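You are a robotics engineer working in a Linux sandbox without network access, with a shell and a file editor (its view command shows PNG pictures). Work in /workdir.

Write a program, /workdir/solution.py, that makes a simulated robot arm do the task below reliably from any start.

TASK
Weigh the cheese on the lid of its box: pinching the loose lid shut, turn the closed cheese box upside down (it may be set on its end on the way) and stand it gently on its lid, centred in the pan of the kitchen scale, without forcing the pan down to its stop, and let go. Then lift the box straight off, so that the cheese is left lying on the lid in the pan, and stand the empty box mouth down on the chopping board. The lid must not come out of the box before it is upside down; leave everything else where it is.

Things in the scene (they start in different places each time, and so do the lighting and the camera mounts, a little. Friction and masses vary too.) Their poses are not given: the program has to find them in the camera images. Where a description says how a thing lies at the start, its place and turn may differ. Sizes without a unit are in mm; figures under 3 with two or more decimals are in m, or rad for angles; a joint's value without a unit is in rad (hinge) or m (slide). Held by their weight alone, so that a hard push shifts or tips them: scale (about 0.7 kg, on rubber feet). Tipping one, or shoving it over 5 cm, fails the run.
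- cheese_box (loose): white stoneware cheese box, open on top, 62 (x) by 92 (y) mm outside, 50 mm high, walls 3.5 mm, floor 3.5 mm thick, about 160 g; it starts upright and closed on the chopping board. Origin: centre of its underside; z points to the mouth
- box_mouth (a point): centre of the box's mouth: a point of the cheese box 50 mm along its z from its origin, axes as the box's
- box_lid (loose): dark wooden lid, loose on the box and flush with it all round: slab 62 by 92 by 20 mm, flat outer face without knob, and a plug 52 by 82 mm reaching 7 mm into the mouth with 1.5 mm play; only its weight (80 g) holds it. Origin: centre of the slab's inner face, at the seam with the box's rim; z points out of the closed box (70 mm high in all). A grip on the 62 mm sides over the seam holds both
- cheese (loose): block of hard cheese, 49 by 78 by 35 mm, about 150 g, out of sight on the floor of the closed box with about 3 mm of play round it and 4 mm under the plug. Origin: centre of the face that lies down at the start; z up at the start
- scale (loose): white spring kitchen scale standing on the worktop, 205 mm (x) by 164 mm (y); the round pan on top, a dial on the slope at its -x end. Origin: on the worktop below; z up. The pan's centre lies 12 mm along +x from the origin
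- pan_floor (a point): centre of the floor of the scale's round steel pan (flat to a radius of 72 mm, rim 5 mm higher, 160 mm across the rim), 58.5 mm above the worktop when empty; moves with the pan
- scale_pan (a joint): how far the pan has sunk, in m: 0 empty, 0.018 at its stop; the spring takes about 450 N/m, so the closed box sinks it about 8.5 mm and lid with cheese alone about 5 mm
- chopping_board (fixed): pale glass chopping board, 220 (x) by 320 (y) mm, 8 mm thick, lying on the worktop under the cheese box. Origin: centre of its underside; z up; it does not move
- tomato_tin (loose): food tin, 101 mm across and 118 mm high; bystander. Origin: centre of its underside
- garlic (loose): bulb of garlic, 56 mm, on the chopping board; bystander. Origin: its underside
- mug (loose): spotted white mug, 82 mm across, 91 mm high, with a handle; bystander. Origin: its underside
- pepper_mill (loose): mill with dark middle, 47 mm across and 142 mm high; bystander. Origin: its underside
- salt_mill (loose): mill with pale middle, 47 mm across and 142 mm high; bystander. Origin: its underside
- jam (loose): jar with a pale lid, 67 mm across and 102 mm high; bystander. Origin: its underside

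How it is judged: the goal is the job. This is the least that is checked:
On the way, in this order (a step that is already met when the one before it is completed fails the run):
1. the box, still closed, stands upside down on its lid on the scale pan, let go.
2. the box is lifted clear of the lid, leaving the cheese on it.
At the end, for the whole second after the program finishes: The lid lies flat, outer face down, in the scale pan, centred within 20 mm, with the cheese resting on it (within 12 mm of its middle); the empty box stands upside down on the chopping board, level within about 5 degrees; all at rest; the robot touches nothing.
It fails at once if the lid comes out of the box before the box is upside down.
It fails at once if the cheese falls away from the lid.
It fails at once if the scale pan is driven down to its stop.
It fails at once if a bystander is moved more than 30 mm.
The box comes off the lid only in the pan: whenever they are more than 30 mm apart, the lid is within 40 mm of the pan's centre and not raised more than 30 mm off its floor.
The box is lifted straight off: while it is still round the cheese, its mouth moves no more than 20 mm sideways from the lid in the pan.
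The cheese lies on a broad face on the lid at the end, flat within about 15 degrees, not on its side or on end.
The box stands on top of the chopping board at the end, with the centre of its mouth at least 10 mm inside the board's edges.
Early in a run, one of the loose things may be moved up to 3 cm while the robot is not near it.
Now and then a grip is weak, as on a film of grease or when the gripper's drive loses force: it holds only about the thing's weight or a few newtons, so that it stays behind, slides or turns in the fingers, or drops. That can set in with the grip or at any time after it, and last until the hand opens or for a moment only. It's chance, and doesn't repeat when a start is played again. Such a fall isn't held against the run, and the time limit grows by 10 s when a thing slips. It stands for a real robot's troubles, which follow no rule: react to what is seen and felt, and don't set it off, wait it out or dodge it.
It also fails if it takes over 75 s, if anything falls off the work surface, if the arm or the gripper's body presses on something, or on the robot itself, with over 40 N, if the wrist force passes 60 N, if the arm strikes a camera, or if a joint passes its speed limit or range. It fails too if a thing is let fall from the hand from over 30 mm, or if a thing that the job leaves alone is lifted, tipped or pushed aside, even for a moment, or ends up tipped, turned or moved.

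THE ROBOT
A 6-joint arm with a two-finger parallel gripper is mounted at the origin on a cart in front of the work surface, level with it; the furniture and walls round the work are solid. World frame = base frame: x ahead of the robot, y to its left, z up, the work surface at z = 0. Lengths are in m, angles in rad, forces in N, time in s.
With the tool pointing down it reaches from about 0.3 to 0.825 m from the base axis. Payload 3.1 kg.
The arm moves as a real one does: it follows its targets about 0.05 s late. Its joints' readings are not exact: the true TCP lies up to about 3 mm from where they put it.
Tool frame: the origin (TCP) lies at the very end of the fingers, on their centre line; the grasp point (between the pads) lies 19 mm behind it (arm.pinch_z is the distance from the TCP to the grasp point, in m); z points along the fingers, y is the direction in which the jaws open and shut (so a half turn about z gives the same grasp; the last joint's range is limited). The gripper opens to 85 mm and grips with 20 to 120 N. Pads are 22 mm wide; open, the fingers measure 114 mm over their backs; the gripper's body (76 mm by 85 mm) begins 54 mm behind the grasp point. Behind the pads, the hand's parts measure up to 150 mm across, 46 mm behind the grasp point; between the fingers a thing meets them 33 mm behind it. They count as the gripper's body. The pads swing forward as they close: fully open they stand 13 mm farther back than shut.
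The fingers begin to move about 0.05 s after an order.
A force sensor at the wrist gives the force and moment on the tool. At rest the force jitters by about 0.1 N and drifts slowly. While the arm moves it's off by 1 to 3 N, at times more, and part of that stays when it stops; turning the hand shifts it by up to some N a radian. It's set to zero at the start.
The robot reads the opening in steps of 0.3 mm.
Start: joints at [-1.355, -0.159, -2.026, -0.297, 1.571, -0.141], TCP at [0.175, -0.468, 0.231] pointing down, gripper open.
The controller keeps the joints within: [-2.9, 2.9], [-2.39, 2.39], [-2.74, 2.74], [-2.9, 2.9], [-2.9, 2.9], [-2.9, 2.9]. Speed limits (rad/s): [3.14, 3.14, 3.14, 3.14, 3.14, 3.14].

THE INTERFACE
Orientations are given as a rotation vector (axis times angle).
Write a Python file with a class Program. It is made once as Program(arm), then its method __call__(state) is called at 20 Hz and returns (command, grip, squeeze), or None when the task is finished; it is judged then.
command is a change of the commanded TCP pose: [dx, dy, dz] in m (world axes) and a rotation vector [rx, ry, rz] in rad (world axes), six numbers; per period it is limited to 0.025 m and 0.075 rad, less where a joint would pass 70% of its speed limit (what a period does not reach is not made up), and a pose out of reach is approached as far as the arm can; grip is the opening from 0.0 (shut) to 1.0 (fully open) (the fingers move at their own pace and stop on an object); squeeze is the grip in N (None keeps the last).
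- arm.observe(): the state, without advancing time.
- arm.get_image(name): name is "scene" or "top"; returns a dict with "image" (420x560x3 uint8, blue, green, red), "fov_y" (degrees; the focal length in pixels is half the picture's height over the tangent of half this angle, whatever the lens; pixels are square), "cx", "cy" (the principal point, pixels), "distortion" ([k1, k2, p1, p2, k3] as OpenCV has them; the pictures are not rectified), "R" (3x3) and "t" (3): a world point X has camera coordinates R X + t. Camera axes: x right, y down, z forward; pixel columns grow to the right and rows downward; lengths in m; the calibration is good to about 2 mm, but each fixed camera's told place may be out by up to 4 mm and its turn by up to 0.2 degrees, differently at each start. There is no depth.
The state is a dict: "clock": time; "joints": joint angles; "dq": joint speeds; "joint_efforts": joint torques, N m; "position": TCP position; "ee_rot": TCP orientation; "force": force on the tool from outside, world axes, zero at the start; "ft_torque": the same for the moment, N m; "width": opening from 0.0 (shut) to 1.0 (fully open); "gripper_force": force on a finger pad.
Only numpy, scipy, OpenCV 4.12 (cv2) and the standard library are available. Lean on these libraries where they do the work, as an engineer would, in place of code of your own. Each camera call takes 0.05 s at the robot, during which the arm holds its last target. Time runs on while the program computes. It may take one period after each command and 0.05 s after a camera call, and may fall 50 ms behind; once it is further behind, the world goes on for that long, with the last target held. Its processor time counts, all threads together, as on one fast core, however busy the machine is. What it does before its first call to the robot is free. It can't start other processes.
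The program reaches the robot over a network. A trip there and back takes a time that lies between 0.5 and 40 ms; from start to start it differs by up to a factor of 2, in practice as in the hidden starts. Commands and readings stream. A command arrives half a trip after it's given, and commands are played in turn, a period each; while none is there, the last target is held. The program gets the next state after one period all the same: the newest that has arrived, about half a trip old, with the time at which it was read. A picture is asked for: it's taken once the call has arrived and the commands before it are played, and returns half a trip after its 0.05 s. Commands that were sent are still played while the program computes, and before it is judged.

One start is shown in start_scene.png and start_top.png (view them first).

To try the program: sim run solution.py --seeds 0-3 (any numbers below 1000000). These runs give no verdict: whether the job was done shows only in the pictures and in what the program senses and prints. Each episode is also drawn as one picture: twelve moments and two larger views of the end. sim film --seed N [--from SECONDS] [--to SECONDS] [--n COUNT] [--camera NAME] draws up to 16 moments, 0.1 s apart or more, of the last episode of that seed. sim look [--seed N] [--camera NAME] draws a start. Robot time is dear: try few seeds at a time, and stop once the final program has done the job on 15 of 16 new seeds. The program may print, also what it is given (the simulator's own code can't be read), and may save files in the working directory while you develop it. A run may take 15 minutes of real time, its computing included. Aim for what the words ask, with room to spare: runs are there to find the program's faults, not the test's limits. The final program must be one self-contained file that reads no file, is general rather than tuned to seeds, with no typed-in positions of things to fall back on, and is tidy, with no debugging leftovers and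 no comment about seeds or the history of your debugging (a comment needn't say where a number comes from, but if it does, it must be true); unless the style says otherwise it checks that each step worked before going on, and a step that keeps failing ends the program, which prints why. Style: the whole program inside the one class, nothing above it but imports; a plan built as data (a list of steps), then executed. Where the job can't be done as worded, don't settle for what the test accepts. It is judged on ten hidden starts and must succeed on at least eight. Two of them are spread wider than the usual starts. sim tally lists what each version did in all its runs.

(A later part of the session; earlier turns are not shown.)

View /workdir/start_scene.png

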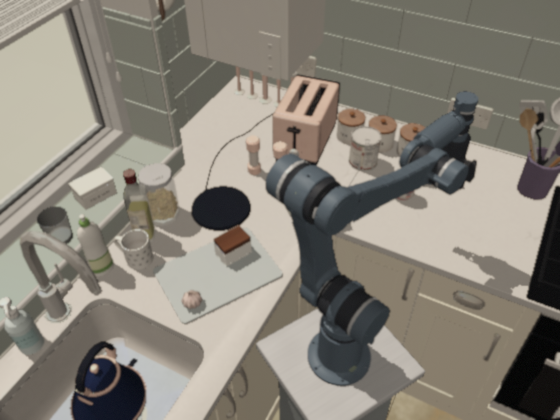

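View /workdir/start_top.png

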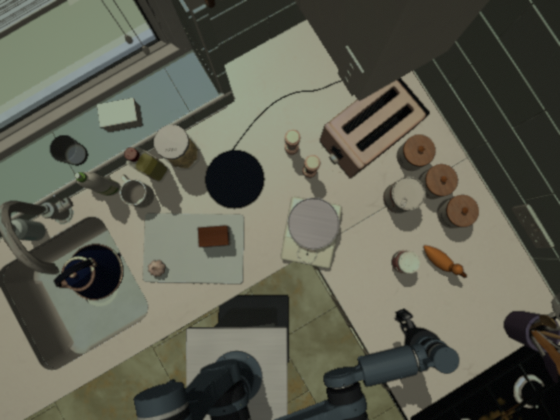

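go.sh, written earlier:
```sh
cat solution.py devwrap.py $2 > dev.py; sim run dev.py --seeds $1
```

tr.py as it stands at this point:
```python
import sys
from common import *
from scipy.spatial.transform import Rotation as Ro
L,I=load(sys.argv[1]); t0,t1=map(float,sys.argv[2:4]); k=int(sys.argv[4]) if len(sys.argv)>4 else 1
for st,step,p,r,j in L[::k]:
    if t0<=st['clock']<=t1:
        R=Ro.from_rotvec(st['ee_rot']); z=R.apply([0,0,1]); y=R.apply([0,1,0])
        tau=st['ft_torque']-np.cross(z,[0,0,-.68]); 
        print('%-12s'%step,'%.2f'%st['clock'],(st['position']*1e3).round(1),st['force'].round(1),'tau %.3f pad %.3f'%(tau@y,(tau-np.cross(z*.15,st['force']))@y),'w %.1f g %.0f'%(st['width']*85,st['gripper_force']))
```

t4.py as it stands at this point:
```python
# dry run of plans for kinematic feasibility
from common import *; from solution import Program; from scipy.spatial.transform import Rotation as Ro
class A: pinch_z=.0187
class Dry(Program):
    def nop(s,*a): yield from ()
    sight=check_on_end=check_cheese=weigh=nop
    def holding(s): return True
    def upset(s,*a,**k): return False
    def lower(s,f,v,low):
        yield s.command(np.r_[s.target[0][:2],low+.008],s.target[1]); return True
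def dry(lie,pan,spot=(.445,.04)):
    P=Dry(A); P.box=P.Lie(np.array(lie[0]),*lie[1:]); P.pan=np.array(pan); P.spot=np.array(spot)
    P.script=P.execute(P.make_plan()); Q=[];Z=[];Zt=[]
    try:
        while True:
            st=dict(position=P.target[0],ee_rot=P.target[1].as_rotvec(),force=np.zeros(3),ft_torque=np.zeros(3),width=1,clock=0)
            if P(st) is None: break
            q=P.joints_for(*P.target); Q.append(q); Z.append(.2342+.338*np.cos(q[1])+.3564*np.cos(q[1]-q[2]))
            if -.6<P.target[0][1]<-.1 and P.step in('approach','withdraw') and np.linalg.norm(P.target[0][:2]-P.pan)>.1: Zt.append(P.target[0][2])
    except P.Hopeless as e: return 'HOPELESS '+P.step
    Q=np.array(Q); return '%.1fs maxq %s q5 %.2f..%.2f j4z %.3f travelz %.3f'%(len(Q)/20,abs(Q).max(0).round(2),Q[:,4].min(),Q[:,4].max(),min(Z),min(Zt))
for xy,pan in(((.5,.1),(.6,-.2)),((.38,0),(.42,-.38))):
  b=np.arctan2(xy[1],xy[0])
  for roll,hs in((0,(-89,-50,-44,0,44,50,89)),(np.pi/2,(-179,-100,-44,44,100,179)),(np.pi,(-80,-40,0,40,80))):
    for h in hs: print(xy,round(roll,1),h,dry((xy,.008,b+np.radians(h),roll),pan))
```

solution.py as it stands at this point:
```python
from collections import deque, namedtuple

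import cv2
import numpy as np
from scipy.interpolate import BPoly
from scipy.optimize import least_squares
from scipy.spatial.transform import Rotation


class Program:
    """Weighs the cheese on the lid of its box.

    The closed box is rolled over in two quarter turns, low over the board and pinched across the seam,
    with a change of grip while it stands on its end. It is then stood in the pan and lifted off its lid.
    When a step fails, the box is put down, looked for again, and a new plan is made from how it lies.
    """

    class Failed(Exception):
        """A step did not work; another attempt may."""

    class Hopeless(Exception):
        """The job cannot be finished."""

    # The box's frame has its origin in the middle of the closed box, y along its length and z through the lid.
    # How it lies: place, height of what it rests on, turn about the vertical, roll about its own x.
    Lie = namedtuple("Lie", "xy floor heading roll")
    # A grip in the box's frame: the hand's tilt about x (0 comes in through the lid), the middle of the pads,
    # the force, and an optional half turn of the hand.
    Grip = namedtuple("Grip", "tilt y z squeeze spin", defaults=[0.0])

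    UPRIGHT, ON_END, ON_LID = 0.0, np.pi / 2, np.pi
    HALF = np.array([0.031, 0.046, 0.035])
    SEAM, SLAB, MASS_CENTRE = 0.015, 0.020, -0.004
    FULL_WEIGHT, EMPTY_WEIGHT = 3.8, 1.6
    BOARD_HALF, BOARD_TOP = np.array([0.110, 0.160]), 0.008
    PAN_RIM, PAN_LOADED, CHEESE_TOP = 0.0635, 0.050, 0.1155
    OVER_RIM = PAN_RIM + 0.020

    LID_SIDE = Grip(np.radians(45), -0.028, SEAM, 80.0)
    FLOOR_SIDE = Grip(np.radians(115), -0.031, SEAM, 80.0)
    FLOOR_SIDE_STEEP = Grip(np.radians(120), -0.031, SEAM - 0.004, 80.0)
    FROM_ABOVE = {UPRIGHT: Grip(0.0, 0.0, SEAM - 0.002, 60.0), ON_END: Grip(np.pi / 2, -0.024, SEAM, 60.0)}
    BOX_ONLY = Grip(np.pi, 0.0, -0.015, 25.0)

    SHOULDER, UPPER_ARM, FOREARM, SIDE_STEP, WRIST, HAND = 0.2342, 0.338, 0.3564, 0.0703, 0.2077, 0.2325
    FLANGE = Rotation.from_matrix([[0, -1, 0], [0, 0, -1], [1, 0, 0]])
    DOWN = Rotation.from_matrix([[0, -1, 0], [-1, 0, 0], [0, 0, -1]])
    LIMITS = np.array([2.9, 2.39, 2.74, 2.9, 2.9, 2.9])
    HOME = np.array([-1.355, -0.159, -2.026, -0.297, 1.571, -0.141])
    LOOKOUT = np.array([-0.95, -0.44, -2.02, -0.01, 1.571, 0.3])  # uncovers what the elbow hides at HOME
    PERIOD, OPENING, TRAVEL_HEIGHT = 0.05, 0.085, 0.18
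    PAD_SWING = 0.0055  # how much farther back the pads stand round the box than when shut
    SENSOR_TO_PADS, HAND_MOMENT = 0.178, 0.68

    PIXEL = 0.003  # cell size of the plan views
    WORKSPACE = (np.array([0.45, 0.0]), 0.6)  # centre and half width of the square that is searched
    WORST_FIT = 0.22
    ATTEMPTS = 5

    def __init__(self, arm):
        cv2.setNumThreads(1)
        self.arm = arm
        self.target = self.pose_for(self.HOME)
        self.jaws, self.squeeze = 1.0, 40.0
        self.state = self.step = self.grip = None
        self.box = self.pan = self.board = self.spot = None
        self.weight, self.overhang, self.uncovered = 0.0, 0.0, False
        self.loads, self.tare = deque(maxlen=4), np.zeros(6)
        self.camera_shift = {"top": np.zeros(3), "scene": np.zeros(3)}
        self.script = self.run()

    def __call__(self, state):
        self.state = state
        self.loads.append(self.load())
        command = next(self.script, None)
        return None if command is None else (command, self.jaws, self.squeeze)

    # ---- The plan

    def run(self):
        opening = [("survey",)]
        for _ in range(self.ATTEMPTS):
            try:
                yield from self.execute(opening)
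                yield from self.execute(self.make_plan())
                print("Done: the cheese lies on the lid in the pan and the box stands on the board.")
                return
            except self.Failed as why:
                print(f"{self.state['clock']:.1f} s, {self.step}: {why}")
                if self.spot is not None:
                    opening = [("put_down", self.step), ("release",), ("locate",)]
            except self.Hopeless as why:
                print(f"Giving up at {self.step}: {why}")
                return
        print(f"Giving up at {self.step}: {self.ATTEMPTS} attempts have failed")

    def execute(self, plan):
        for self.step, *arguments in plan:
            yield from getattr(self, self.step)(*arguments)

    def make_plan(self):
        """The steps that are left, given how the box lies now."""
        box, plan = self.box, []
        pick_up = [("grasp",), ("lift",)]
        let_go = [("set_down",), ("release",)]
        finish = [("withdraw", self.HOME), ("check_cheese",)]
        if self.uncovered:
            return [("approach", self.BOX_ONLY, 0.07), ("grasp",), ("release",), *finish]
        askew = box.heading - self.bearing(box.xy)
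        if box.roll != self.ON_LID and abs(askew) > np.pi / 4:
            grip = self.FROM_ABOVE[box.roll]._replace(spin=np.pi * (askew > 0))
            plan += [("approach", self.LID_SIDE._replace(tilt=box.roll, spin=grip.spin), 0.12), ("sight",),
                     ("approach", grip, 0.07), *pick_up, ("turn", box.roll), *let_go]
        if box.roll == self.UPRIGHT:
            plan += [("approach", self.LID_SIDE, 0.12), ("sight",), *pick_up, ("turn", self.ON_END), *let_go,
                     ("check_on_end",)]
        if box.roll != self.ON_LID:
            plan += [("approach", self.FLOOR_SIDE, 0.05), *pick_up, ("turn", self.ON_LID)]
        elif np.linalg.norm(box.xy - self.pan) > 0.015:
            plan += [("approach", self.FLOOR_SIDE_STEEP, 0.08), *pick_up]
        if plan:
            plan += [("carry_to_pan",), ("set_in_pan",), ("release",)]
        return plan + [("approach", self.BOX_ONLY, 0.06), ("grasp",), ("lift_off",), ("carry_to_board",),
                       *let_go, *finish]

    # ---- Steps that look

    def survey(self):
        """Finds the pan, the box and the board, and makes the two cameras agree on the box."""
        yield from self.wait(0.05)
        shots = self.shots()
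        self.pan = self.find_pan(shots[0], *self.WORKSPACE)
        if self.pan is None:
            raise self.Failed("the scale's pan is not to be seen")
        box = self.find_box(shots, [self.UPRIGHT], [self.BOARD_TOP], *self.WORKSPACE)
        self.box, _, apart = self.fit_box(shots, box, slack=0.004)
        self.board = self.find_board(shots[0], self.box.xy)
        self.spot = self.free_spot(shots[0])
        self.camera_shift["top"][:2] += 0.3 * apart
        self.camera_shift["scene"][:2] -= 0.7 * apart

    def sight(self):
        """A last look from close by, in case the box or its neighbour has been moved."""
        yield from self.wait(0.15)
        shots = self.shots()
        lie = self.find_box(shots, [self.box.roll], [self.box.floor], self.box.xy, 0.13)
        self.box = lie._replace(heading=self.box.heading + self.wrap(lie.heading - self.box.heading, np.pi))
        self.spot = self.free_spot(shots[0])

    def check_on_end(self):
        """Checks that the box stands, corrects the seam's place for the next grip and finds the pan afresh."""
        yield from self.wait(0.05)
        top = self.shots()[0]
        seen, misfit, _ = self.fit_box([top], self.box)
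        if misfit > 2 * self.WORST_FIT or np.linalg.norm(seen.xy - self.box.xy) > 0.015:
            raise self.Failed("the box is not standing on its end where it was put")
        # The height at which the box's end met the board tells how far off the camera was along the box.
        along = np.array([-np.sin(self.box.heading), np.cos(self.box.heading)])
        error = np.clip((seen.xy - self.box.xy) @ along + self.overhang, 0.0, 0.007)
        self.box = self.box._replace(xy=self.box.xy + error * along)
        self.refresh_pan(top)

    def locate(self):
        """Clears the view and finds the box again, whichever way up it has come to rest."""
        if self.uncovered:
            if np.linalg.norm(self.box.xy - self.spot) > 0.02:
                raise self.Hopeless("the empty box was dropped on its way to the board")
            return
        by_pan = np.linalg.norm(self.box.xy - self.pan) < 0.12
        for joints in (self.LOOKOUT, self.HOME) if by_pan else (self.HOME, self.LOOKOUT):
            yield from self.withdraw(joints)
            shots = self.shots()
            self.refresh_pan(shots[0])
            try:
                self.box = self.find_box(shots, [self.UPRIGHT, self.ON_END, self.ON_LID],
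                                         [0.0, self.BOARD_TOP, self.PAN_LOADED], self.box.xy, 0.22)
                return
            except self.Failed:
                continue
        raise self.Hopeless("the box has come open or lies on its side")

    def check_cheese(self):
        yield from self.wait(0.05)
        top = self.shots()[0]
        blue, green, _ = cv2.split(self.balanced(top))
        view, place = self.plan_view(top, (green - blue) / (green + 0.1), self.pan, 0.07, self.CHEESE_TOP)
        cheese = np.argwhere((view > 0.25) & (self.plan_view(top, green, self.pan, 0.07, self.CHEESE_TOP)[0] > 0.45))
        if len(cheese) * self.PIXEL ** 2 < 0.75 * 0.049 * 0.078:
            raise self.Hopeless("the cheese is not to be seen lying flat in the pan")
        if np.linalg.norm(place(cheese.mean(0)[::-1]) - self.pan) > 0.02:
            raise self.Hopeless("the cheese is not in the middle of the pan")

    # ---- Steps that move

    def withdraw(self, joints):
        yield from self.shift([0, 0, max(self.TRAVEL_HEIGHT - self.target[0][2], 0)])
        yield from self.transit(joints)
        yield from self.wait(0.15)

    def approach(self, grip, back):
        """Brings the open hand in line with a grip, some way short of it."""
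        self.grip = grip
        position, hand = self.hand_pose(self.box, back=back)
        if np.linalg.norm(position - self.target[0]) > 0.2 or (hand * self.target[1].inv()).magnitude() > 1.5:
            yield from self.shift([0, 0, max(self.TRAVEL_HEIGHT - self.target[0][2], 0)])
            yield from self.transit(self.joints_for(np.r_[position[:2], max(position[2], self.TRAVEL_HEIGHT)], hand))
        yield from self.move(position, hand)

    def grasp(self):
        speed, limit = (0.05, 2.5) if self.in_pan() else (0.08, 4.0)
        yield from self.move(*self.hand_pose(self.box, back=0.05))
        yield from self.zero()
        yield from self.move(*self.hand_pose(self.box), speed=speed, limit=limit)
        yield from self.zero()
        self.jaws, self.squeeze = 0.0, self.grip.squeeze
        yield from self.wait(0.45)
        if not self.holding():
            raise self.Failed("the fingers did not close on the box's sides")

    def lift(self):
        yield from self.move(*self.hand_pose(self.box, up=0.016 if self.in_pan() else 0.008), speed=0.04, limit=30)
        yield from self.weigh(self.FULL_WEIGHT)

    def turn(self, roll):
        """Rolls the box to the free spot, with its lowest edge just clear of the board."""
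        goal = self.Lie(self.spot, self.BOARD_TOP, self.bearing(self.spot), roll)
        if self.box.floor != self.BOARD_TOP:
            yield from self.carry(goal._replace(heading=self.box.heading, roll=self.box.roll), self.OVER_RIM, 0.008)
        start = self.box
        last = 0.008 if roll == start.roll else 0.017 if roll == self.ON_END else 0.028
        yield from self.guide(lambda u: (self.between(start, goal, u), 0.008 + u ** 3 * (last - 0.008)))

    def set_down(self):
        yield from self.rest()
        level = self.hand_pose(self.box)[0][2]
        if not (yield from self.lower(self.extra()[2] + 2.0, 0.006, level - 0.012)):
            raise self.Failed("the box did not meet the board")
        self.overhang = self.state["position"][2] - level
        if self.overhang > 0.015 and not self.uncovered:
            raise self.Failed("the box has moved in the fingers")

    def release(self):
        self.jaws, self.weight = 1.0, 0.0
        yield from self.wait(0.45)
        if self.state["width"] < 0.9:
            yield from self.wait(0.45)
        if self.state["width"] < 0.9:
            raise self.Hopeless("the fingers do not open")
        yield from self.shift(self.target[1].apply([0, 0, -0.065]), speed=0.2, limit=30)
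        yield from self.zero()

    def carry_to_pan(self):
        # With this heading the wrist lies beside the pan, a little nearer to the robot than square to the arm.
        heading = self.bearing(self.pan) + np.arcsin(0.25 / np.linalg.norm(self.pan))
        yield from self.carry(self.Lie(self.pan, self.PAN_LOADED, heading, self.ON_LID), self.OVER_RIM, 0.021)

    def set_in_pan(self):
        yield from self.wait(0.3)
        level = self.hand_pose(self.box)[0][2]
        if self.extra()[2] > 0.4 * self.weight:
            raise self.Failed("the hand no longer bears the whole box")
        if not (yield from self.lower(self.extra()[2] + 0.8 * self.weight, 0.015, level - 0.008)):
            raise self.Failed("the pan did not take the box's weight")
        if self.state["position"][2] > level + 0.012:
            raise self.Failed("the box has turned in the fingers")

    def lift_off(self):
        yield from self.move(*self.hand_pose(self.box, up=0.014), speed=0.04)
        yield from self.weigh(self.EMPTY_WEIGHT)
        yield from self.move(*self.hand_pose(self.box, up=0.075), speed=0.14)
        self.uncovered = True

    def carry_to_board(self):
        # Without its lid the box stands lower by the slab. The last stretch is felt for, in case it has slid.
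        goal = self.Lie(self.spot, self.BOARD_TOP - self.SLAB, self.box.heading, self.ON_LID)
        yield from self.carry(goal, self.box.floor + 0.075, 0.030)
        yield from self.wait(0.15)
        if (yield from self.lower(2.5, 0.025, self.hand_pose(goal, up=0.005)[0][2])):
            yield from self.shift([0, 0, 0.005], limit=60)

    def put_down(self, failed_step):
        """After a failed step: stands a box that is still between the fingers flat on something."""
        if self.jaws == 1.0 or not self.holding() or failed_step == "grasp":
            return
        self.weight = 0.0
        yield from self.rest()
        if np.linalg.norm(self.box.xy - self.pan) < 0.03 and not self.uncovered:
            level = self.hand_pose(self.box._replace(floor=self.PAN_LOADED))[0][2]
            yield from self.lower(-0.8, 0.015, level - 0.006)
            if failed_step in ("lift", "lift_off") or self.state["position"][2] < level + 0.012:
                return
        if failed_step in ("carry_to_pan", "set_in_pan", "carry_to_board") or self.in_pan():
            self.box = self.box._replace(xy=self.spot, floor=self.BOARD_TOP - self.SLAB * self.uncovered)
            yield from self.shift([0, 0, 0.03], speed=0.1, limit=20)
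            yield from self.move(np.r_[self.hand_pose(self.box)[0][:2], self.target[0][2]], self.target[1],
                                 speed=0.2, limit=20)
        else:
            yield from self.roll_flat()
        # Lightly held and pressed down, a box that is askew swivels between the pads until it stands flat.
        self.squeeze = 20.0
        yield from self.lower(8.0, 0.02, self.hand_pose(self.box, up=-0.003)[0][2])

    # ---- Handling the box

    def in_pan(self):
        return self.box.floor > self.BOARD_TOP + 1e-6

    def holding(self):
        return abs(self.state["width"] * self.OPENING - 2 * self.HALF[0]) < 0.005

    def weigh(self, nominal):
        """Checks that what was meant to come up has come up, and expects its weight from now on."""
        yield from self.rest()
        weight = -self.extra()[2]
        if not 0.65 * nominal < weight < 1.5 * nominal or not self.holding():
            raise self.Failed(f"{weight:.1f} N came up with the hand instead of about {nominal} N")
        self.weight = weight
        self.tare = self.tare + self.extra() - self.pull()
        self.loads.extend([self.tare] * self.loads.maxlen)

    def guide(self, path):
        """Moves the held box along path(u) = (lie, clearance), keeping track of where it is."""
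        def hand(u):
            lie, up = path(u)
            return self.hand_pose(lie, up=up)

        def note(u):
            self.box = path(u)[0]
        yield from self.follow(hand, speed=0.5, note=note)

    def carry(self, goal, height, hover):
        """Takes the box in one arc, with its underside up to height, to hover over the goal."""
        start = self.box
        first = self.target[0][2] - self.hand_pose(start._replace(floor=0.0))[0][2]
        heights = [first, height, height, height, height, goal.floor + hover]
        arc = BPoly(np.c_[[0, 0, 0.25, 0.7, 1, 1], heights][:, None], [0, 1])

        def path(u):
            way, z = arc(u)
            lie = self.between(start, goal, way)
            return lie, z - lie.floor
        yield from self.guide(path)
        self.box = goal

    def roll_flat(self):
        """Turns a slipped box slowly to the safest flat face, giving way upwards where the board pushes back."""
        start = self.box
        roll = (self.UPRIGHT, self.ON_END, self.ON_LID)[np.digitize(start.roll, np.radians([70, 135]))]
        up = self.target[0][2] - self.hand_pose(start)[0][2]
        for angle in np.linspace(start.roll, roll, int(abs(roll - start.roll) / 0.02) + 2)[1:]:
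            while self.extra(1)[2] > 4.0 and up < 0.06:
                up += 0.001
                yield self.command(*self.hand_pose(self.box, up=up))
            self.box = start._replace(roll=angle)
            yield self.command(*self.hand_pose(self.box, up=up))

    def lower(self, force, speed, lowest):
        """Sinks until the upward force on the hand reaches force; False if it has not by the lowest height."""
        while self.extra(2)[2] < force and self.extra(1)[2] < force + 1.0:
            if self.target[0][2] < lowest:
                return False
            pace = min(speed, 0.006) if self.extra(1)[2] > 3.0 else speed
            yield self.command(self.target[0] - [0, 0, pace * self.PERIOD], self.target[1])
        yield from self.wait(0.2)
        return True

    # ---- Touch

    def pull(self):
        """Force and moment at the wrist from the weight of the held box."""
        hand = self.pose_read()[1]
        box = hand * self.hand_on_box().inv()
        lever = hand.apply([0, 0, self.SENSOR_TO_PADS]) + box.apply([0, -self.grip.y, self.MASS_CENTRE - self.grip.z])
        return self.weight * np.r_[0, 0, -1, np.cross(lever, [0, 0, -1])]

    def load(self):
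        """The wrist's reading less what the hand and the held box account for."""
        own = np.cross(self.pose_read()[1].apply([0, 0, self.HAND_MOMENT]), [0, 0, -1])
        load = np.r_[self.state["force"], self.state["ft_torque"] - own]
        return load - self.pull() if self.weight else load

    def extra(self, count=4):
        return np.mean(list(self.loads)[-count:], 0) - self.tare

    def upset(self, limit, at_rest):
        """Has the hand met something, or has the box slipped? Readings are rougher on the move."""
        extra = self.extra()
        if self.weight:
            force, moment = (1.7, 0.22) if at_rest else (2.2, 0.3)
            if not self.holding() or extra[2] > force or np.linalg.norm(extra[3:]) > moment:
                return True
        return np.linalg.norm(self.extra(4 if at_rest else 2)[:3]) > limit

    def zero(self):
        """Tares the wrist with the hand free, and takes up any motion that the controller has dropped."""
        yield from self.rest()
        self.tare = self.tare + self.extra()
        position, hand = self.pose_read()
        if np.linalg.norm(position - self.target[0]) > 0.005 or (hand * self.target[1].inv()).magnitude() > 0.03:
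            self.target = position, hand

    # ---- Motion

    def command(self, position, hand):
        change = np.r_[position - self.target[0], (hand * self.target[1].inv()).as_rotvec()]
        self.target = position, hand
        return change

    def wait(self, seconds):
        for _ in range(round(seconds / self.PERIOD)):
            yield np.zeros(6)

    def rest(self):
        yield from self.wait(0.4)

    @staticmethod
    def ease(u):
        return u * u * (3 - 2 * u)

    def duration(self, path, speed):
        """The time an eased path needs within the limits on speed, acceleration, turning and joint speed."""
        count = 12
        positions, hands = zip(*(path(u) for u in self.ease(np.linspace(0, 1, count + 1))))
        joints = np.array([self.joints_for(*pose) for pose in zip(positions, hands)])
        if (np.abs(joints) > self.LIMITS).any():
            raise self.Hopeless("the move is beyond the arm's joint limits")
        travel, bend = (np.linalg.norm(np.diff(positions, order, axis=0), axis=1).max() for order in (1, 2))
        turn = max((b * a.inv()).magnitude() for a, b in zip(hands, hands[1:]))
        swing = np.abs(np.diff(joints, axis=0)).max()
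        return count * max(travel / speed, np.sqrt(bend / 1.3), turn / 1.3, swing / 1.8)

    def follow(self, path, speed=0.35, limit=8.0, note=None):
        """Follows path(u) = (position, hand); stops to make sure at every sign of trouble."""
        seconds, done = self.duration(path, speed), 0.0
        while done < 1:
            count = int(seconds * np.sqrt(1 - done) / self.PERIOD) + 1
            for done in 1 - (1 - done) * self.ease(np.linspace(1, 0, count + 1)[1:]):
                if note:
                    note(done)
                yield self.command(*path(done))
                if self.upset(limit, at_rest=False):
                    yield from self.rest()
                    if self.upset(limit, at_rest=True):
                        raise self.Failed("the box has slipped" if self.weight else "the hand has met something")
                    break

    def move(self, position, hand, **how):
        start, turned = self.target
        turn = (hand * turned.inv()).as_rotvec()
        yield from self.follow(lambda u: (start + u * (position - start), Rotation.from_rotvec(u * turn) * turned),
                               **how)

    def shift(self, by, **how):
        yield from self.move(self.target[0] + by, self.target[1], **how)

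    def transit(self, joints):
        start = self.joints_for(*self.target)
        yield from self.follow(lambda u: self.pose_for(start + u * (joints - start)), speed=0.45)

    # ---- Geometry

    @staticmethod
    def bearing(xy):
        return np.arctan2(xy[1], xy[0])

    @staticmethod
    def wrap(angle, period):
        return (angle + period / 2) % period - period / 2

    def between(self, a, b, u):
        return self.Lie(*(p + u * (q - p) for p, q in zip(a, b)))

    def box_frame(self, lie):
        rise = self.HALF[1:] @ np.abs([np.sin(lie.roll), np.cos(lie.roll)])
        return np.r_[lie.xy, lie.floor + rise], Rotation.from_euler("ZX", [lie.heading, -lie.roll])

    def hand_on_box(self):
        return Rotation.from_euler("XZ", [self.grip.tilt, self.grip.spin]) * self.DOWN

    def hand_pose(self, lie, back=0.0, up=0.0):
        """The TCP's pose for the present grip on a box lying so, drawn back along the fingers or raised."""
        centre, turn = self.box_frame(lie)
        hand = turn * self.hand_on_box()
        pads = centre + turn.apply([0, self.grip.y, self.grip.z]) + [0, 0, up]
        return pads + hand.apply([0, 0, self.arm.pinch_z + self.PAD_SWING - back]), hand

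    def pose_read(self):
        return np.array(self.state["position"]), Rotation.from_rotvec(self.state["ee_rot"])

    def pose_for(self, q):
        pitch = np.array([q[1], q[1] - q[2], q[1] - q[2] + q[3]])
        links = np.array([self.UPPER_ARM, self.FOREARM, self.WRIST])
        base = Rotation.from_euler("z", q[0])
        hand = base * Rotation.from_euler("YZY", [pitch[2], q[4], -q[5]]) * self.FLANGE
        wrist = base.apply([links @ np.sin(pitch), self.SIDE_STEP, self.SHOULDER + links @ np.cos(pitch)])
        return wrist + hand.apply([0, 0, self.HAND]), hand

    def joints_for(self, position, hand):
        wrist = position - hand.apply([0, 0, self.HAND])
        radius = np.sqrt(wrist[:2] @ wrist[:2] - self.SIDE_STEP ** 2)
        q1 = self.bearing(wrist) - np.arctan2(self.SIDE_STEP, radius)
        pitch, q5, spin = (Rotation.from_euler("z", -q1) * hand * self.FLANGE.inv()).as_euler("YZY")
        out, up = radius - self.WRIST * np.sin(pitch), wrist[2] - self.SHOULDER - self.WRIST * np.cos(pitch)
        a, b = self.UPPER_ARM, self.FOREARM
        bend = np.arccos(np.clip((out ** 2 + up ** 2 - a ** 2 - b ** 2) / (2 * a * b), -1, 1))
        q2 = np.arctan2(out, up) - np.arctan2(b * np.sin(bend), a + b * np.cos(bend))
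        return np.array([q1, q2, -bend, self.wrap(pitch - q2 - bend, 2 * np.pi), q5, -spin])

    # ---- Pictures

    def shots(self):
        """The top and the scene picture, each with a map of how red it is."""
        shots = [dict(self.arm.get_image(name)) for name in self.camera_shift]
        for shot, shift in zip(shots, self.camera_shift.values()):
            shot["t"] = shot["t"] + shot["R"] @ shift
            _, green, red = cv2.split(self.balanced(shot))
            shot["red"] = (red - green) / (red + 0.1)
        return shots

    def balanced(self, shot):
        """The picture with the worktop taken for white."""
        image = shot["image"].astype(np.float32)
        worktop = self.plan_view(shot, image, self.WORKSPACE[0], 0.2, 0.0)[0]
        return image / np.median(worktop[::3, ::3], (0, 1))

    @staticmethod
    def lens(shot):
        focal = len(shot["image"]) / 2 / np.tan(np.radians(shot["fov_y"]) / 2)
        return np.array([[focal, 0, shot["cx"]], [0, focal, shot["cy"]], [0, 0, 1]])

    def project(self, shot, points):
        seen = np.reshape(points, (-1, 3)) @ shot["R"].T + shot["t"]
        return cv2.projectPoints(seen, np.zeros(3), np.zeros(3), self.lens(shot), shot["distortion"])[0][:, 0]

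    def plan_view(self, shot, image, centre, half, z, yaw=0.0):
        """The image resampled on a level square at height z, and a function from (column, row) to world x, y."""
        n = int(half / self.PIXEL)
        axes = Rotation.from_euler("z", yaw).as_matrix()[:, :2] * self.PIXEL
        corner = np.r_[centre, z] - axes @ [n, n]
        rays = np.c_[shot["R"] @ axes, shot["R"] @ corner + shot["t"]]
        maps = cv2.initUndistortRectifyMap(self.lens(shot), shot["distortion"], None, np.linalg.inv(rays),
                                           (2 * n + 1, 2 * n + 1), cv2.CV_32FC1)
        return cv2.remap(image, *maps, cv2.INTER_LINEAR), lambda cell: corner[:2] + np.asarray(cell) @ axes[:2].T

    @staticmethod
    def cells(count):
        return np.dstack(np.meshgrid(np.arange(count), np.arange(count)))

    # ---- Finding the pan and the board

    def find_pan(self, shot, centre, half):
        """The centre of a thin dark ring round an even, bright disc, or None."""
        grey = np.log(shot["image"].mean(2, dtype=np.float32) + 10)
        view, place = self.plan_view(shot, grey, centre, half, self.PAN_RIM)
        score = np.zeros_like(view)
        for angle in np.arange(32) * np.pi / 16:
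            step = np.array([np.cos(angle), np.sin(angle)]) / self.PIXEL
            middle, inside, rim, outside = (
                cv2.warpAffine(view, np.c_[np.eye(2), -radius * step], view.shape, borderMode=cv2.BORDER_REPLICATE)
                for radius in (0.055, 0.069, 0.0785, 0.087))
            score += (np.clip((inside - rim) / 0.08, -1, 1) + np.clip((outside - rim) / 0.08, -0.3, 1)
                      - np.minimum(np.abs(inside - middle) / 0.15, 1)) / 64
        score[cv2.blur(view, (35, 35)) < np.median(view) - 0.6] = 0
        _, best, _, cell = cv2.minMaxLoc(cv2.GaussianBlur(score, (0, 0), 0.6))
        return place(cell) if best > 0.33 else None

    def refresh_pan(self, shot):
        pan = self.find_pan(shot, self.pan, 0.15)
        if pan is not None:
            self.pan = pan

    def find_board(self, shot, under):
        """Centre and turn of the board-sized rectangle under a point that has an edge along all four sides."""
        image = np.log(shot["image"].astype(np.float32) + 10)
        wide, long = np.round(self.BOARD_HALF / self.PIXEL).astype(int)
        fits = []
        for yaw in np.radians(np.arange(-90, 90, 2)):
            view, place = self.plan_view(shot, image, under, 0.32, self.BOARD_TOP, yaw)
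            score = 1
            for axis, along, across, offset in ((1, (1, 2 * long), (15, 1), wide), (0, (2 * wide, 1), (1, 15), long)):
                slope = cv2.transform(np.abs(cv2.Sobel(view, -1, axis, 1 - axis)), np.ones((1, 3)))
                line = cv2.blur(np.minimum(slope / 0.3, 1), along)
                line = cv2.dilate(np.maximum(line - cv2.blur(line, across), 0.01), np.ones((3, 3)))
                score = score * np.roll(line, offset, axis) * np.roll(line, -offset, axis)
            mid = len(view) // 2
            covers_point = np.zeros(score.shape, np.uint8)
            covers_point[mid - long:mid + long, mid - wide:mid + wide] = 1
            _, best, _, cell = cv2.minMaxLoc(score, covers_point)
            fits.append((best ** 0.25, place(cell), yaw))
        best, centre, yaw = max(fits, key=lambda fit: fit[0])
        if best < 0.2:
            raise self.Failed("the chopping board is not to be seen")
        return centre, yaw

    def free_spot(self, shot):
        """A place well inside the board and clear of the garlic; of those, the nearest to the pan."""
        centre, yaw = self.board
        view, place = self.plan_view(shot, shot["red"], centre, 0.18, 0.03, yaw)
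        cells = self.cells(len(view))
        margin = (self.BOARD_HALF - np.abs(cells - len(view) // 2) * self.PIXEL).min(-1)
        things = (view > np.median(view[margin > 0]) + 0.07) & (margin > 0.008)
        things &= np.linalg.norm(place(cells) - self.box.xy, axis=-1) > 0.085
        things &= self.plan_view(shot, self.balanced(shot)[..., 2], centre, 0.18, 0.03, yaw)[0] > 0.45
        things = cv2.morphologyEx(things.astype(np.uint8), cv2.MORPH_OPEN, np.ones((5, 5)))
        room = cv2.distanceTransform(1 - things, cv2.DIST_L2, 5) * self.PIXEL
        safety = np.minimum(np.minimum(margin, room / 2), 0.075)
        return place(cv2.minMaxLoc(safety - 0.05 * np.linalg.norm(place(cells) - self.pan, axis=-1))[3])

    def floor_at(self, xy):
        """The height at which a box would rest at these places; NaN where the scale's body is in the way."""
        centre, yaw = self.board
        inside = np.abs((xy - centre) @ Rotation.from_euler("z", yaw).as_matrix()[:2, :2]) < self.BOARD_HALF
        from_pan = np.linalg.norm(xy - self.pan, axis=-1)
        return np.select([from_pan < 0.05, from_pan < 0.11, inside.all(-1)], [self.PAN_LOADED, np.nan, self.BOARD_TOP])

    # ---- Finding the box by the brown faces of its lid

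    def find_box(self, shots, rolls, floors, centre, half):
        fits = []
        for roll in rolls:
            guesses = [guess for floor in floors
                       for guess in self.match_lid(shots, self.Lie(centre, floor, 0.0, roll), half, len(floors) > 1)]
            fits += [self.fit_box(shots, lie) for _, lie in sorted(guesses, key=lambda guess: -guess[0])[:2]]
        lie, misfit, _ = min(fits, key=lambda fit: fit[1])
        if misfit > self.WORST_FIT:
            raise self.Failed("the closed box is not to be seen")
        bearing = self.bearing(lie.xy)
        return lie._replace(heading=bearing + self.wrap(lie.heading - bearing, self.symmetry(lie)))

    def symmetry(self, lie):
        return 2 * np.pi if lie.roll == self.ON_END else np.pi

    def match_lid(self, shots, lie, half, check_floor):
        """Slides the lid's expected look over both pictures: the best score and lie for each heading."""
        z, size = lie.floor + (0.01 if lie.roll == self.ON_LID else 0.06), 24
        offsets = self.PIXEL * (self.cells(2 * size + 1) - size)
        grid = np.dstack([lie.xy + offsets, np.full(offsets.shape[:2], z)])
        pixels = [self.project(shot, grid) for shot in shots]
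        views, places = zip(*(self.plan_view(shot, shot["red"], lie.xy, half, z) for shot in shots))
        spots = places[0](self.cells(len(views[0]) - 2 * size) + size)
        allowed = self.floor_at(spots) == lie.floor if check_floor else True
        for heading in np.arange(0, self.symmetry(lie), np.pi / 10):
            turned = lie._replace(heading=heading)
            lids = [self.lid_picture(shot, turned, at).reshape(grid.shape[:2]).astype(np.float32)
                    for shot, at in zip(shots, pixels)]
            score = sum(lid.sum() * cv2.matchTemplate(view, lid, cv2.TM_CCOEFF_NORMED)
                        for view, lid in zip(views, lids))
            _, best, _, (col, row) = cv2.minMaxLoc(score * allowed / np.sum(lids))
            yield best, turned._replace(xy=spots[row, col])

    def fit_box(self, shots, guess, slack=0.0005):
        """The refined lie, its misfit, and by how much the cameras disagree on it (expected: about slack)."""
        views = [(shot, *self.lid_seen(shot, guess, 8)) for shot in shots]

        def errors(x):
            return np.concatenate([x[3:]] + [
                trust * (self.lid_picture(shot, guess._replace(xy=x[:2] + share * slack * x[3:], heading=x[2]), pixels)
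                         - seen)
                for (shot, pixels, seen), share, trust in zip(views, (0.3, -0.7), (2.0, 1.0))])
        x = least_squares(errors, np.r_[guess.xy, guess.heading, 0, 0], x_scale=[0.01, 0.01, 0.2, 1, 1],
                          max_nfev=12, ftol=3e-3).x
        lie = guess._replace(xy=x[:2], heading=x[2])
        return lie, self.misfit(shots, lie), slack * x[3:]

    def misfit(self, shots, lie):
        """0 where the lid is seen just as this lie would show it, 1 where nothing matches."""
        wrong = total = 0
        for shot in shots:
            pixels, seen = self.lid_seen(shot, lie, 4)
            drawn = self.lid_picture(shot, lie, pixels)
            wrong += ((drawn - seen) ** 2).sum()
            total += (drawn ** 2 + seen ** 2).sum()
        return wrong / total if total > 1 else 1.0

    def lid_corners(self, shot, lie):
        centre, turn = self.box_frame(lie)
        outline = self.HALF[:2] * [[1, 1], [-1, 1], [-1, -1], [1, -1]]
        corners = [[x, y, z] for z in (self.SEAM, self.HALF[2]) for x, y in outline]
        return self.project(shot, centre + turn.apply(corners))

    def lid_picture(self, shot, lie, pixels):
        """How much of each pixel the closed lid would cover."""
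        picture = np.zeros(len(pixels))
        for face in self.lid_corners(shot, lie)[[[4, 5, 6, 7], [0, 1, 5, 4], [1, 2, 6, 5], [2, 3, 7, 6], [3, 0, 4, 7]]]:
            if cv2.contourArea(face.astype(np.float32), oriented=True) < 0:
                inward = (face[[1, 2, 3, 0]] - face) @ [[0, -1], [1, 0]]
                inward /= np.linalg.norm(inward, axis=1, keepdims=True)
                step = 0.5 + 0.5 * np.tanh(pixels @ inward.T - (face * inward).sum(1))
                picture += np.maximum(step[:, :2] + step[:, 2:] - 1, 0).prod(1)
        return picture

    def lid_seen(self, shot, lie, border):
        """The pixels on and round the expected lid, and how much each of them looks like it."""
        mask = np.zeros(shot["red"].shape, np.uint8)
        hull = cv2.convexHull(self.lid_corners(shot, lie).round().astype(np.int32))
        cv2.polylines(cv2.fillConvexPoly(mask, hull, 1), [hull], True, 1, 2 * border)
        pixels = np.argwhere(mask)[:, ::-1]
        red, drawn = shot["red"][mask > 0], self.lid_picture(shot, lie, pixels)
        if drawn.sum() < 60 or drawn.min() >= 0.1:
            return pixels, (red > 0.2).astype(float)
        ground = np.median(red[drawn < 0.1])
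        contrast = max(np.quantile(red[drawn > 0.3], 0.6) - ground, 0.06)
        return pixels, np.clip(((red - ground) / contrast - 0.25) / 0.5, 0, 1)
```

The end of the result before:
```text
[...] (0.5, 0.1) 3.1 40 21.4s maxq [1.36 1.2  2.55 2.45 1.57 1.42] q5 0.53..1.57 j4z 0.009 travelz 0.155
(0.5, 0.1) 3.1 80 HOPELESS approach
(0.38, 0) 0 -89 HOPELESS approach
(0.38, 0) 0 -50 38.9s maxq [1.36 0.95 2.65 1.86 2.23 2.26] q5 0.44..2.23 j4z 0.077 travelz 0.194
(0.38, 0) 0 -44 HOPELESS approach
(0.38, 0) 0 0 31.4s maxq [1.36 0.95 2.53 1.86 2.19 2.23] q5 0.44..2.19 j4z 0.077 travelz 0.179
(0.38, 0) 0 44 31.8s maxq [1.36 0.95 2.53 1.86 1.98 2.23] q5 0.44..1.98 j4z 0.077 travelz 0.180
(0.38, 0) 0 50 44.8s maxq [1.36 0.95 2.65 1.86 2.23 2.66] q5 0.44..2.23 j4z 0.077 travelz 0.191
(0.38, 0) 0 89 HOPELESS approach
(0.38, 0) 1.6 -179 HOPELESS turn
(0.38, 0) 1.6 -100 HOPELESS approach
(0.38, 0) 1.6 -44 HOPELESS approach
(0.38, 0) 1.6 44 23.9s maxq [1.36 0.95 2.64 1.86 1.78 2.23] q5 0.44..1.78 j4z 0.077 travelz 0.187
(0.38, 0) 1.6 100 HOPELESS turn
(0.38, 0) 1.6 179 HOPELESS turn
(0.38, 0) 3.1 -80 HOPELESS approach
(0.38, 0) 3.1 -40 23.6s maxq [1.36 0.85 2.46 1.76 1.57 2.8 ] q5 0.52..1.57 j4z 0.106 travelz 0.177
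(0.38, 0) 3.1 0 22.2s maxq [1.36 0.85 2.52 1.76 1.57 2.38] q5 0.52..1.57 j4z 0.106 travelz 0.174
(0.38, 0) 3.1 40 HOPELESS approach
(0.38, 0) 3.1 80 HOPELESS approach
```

```bash
cd /workdir; cat > edit3.py <<'EOF'
s=open('solution.py').read()
def cut(a,b,new):
    global s
    i=s.index(a); j=s.index(b,i); s=s[:i]+new+s[j:]
def rep(a,b):
    global s
    assert s.count(a)==1,a
    s=s.replace(a,b)
rep('opening = [("survey",)]','opening = [("survey",), ("sight",)]')
cut("        askew = box.heading","        if plan:",'''        first_grip = {self.UPRIGHT: self.LID_SIDE, self.ON_END: self.FLOOR_SIDE, self.ON_LID: self.FLOOR_SIDE_STEEP}
        if box.roll == self.ON_LID and np.linalg.norm(box.xy - self.pan) < 0.015:
            first_grip = {}
        elif not self.handy(first_grip[box.roll]):
            if box.roll == self.ON_LID:
                raise self.Hopeless("the box lies on its lid where the hand cannot get at the seam")
            grip = self.FROM_ABOVE[box.roll]._replace(spin=np.pi * (box.heading < self.bearing(box.xy)))
            plan += [("approach", grip, 0.07), *pick_up, ("turn", box.roll), *let_go]
        if box.roll == self.UPRIGHT:
            plan += [("approach", self.LID_SIDE, 0.06), *pick_up, ("turn", self.ON_END), *let_go, ("check_on_end",)]
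        if box.roll != self.ON_LID:
            plan += [("approach", self.FLOOR_SIDE, 0.05), *pick_up, ("turn", self.ON_LID)]
        elif first_grip:
            plan += [("approach", self.FLOOR_SIDE_STEEP, 0.08), *pick_up]
''')
cut("        first_grip = {self","        if box.roll == self.UPRIGHT:",'''        if box.roll != self.ON_LID and not self.handy(self.LID_SIDE if box.roll == self.UPRIGHT else self.FLOOR_SIDE):
            grip = self.FROM_ABOVE[box.roll]._replace(spin=np.pi * (box.heading < self.bearing(box.xy)))
            plan += [("approach", grip, 0.07), *pick_up, ("turn", box.roll), *let_go]
''')
rep('''        elif first_grip:
''','''        elif np.linalg.norm(box.xy - self.pan) > 0.015:
            if not self.handy(self.FLOOR_SIDE_STEEP):
                raise self.Hopeless("the box lies on its lid where the hand cannot get at the seam")
''')
rep('''    # ---- Steps that look
''','''    def handy(self, grip):
        """Can the arm take this tilted grip from the side, well within its joints and clear of the worktop?"""
        self.grip = grip
        joints = np.array([self.joints_for(*self.hand_pose(self.box, back=back)) for back in (0.0, 0.08)])
        forearm_end = self.SHOULDER + np.cos([joints[0, 1], joints[0, 1] - joints[0, 2]]) @ [self.UPPER_ARM, self.FOREARM]
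        return (abs(self.box.heading - self.bearing(self.box.xy)) < np.pi / 4 and forearm_end > 0.085
                and (np.abs(joints) < self.LIMITS - 0.1).all())

    # ---- Steps that look
''')
cut("    def sight(self)","    def check_on_end",'''    def sight(self):
        """A second look with the hand close by, in case the box or its neighbour has been moved."""
        self.box = self.box._replace(heading=self.bearing(self.box.xy))
        yield from self.approach(self.LID_SIDE, 0.12)
        yield from self.wait(0.15)
        shots = self.shots()
        self.box = self.find_box(shots, [self.UPRIGHT], [self.BOARD_TOP], self.box.xy, 0.13)
        self.spot = self.free_spot(shots[0])

''')
rep("np.arcsin(0.25 /","np.arcsin(0.22 /")
rep('''    def carry_to_pan(self):
''','''    def carry_to_pan(self):
        yield from self.wait(0.1)
        self.refresh_pan(self.shot("top"))
''')
rep('''for the next grip and finds the pan afresh."""''','''for the next grip."""''')
rep("Checks that the box stands, corrects","Checks that the box stands, and corrects")
rep('''        self.box = self.box._replace(xy=self.box.xy + error * along)
        self.refresh_pan(top)
''','''        self.box = self.box._replace(xy=self.box.xy + error * along)
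        self.refresh_pan(top)
''')
s=s.replace('top = self.shots()[0]','top = self.shot("top")')
cut("    def shots(self)","    def balanced",'''    def shot(self, name):
        """A camera's picture and calibration, with a map of how red the picture is."""
        shot = dict(self.arm.get_image(name))
        shot["t"] = shot["t"] + shot["R"] @ self.camera_shift[name]
        _, green, red = cv2.split(self.balanced(shot))
        shot["red"] = (red - green) / (red + 0.1)
        return shot

    def shots(self):
        return [self.shot("top"), self.shot("scene")]

''')
rep("bearing + self.wrap(lie.heading - bearing, self.symmetry(lie))","bearing + self.wrap(lie.heading - bearing, self.symmetry(lie))")
open('solution.py','w').write(s)
EOF
python3 edit3.py; sed -i 's/sight=check_on_end/refresh_pan=shot=lambda s,*a:None\n    sight=check_on_end/' t4.py; python3 t4.py
cat > verbose.py <<'E'
class Program(Program):
    def execute(s,plan):
        for s.step,*a in plan:
            yield from getattr(s,s.step)(*a)
            t='%.1f %s'%(s.state['clock'],s.step)
            if s.step in('sight','locate'): print(t,s.box.xy,'h %.2f r %.1f f %.3f'%(s.box.heading,s.box.roll,s.box.floor),'spot',s.spot,'pan',s.pan)
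            if s.step in('lift','lift_off'): print(t,'W %.2f'%s.weight,end=' | ')
            if s.step=='set_down': print(t,'over %.1f F %.1f'%(s.overhang*1e3,s.extra()[2]),end=' | ')
            if s.step=='set_in_pan': print(t,'z %.1f F %.1f'%((s.state['position'][2]-s.hand_pose(s.box)[0][2])*1e3,s.extra()[2]),s.pan,end=' | ')
    def upset(s,limit,at_rest):
        r=super().upset(limit,at_rest)
        if r: print('\n  alarm',s.step,'%.2f'%s.state['clock'],at_rest,s.extra().round(2),'w %.1f g %.0f'%(s.state['width']*85,s.state['gripper_force']))
        return r
E
sed -i 's/devwrap.py \$2/devwrap.py verbose.py $2/' go.sh
```

```bash
cd /workdir; time sh go.sh 100-103
```

```text
(0.5, 0.1) 0 -89 42.0s maxq [1.36 0.91 2.46 1.47 2.23 2.23] q5 0.44..2.23 j4z 0.107 travelz 0.194
(0.5, 0.1) 0 -50 41.2s maxq [1.36 0.91 2.46 1.47 2.23 2.23] q5 0.44..2.23 j4z 0.107 travelz 0.194
(0.5, 0.1) 0 -44 30.7s maxq [1.36 0.91 2.62 1.84 2.34 2.23] q5 0.44..2.34 j4z 0.107 travelz 0.177
(0.5, 0.1) 0 0 30.6s maxq [1.36 0.91 2.46 1.47 2.26 2.23] q5 0.44..2.26 j4z 0.107 travelz 0.183
(0.5, 0.1) 0 44 31.1s maxq [1.36 0.91 2.46 1.47 1.98 2.23] q5 0.44..1.98 j4z 0.107 travelz 0.192
(0.5, 0.1) 0 50 37.4s maxq [1.36 0.91 2.46 1.47 2.23 2.23] q5 0.44..2.23 j4z 0.107 travelz 0.194
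(0.5, 0.1) 0 89 38.1s maxq [1.36 0.91 2.46 1.47 2.23 2.23] q5 0.44..2.23 j4z 0.107 travelz 0.194
(0.5, 0.1) 1.6 -179 35.6s maxq [1.36 0.91 2.46 1.47 1.98 2.23] q5 0.44..1.98 j4z 0.107 travelz 0.194
(0.5, 0.1) 1.6 -100 34.1s maxq [1.36 0.91 2.46 1.47 1.98 2.23] q5 0.44..1.98 j4z 0.107 travelz 0.194
(0.5, 0.1) 1.6 -44 23.1s maxq [1.36 0.91 2.46 1.47 1.96 2.23] q5 0.44..1.96 j4z 0.107 travelz 0.189
(0.5, 0.1) 1.6 44 23.2s maxq [1.36 0.91 2.46 1.47 1.81 2.23] q5 0.44..1.81 j4z 0.107 travelz 0.193
(0.5, 0.1) 1.6 100 30.1s maxq [1.36 0.91 2.46 1.47 1.98 2.23] q5 0.44..1.98 j4z 0.107 travelz 0.194
(0.5, 0.1) 1.6 179 32.7s maxq [1.36 0.91 2.46 1.47 1.98 2.23] q5 0.44..1.98 j4z 0.107 travelz 0.194
Traceback (most recent call last):
  File "/workdir/t4.py", line 26, in <module>
    for h in hs: print(xy,round(roll,1),h,dry((xy,.008,b+np.radians(h),roll),pan))
                                          ~~~^^^^^^^^^^^^^^^^^^^^^^^^^^^^^^^^^^^^
  File "/workdir/t4.py", line 14, in dry
    P.script=P.execute(P.make_plan()); Q=[];Z=[];Zt=[]
                       ~~~~~~~~~~~^^
  File "/workdir/solution.py", line 118, in make_plan
    raise self.Hopeless("the box lies on its lid where the hand cannot get at the seam")
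solution.Program.Hopeless: the box lies on its lid where the hand cannot get at the seam
```

```text
seed 100: ran (41.18 s, 0.3 s of it while the program computed)
  peaks (forces smoothed over 0.04 s; joint_speed as a share of its limit): {'wrist_N': 7.82, 'joint_speed': 0.59}
  printed:
    tag 1570216_8
    3.1 sight [0.4573 0.0639] h -0.29 r 0.0 f 0.008 spot [0.426  0.0452] pan [ 0.507 -0.228]
    7.0 lift W 3.90 | 10.8 set_down over 9.9 F 5.9 | 16.7 lift W 3.82 | 
      alarm turn 17.80 False [ 0.23  0.55  2.33 -0.01 -0.    0.01] w 60.9 g 88
    23.3 set_in_pan z 2.4 F 3.0 [ 0.522 -0.207] | 30.6 lift_off W 1.95 | 
      alarm carry_to_board 31.53 False [ 0.81  2.82  1.26  0.32 -0.01 -0.01] w 61.5 g 30
    35.4 set_down over -0.9 F 8.9 | Done: the cheese lies on the lid in the pan and the box stands on the board.
seed 101: ran (40.97 s, 0.3 s of it while the program computed)
  peaks (forces smoothed over 0.04 s; joint_speed as a share of its limit): {'wrist_N': 4.65, 'joint_speed': 0.58}
  printed:
    tag 1480768_6
    3.2 sight [0.4745 0.0795] h -0.09 r 0.0 f 0.008 spot [0.4642 0.0311] pan [ 0.537 -0.222]
    7.0 lift W 3.28 | 11.9 set_down over 3.0 F 4.6 | 17.8 lift W 3.49 | 23.6 set_in_pan z 1.3 F 2.8 [ 0.513 -0.219] | 30.9 lift_off W 1.39 | 35.2 set_down over -1.8 F 4.8 | Done: the cheese lies on the lid in the pan and the box stands on the board.
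seed 102: ran (41.21 s, 0.29 s of it while the program computed)
  peaks (forces smoothed over 0.04 s; joint_speed as a share of its limit): {'wrist_N': 5.99, 'joint_speed': 0.6}
  printed:
    tag 926767_7
    3.1 sight [0.4605 0.0505] h 0.00 r 0.0 f 0.008 spot [0.4271 0.0397] pan [ 0.519 -0.27 ]
    6.8 lift W 3.71 | 11.9 set_down over 1.9 F 5.2 | 17.8 lift W 4.07 | 23.9 set_in_pan z -0.2 F 3.7 [ 0.495 -0.273] | 31.2 lift_off W 2.12 | 35.5 set_down over -1.0 F 7.5 | Done: the cheese lies on the lid in the pan and the box stands on the board.
seed 103: ran (57.32 s, 0.68 s of it while the program computed)
  peaks (forces smoothed over 0.04 s; joint_speed as a share of its limit): {'wrist_N': 9.81, 'joint_speed': 0.57}
  printed:
    tag 1332547_9
    3.0 sight [0.4824 0.0152] h 0.16 r 0.0 f 0.008 spot [0.4444 0.0427] pan [ 0.468 -0.18 ]
    6.8 lift W 4.20 | 
      alarm turn 7.92 False [-0.01  0.34  2.38  0.04 -0.   -0.  ] w 60.9 g 88
    
      alarm turn 8.32 True [-0.04 -1.46  0.37 -0.22 -0.03 -0.  ] w 60.9 g 88
    8.3 s, turn: the box has slipped
    16.4 locate [0.4618 0.0345] h 0.10 r 0.0 f 0.008 spot [0.4444 0.0427] pan [ 0.456 -0.192]
    22.6 lift W 3.96 | 27.9 set_down over 0.5 F 5.9 | 33.8 lift W 4.10 | 40.2 set_in_pan z 0.9 F 3.3 [ 0.456 -0.192] | 47.5 lift_off W 2.01 | 51.5 set_down over -0.4 F 9.4 | Done: the cheese lies on the lid in the pan and the box stands on the board.
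seed 100 drawn, picture: /workdir/pics/film_37_100.png
seed 101 drawn, picture: /workdir/pics/film_37_101.png
seed 102 drawn, picture: /workdir/pics/film_37_102.png
seed 103 drawn, picture: /workdir/pics/film_37_103.png
4 run

real	1m22.395s
user	0m0.026s
sys	0m0.013s
```

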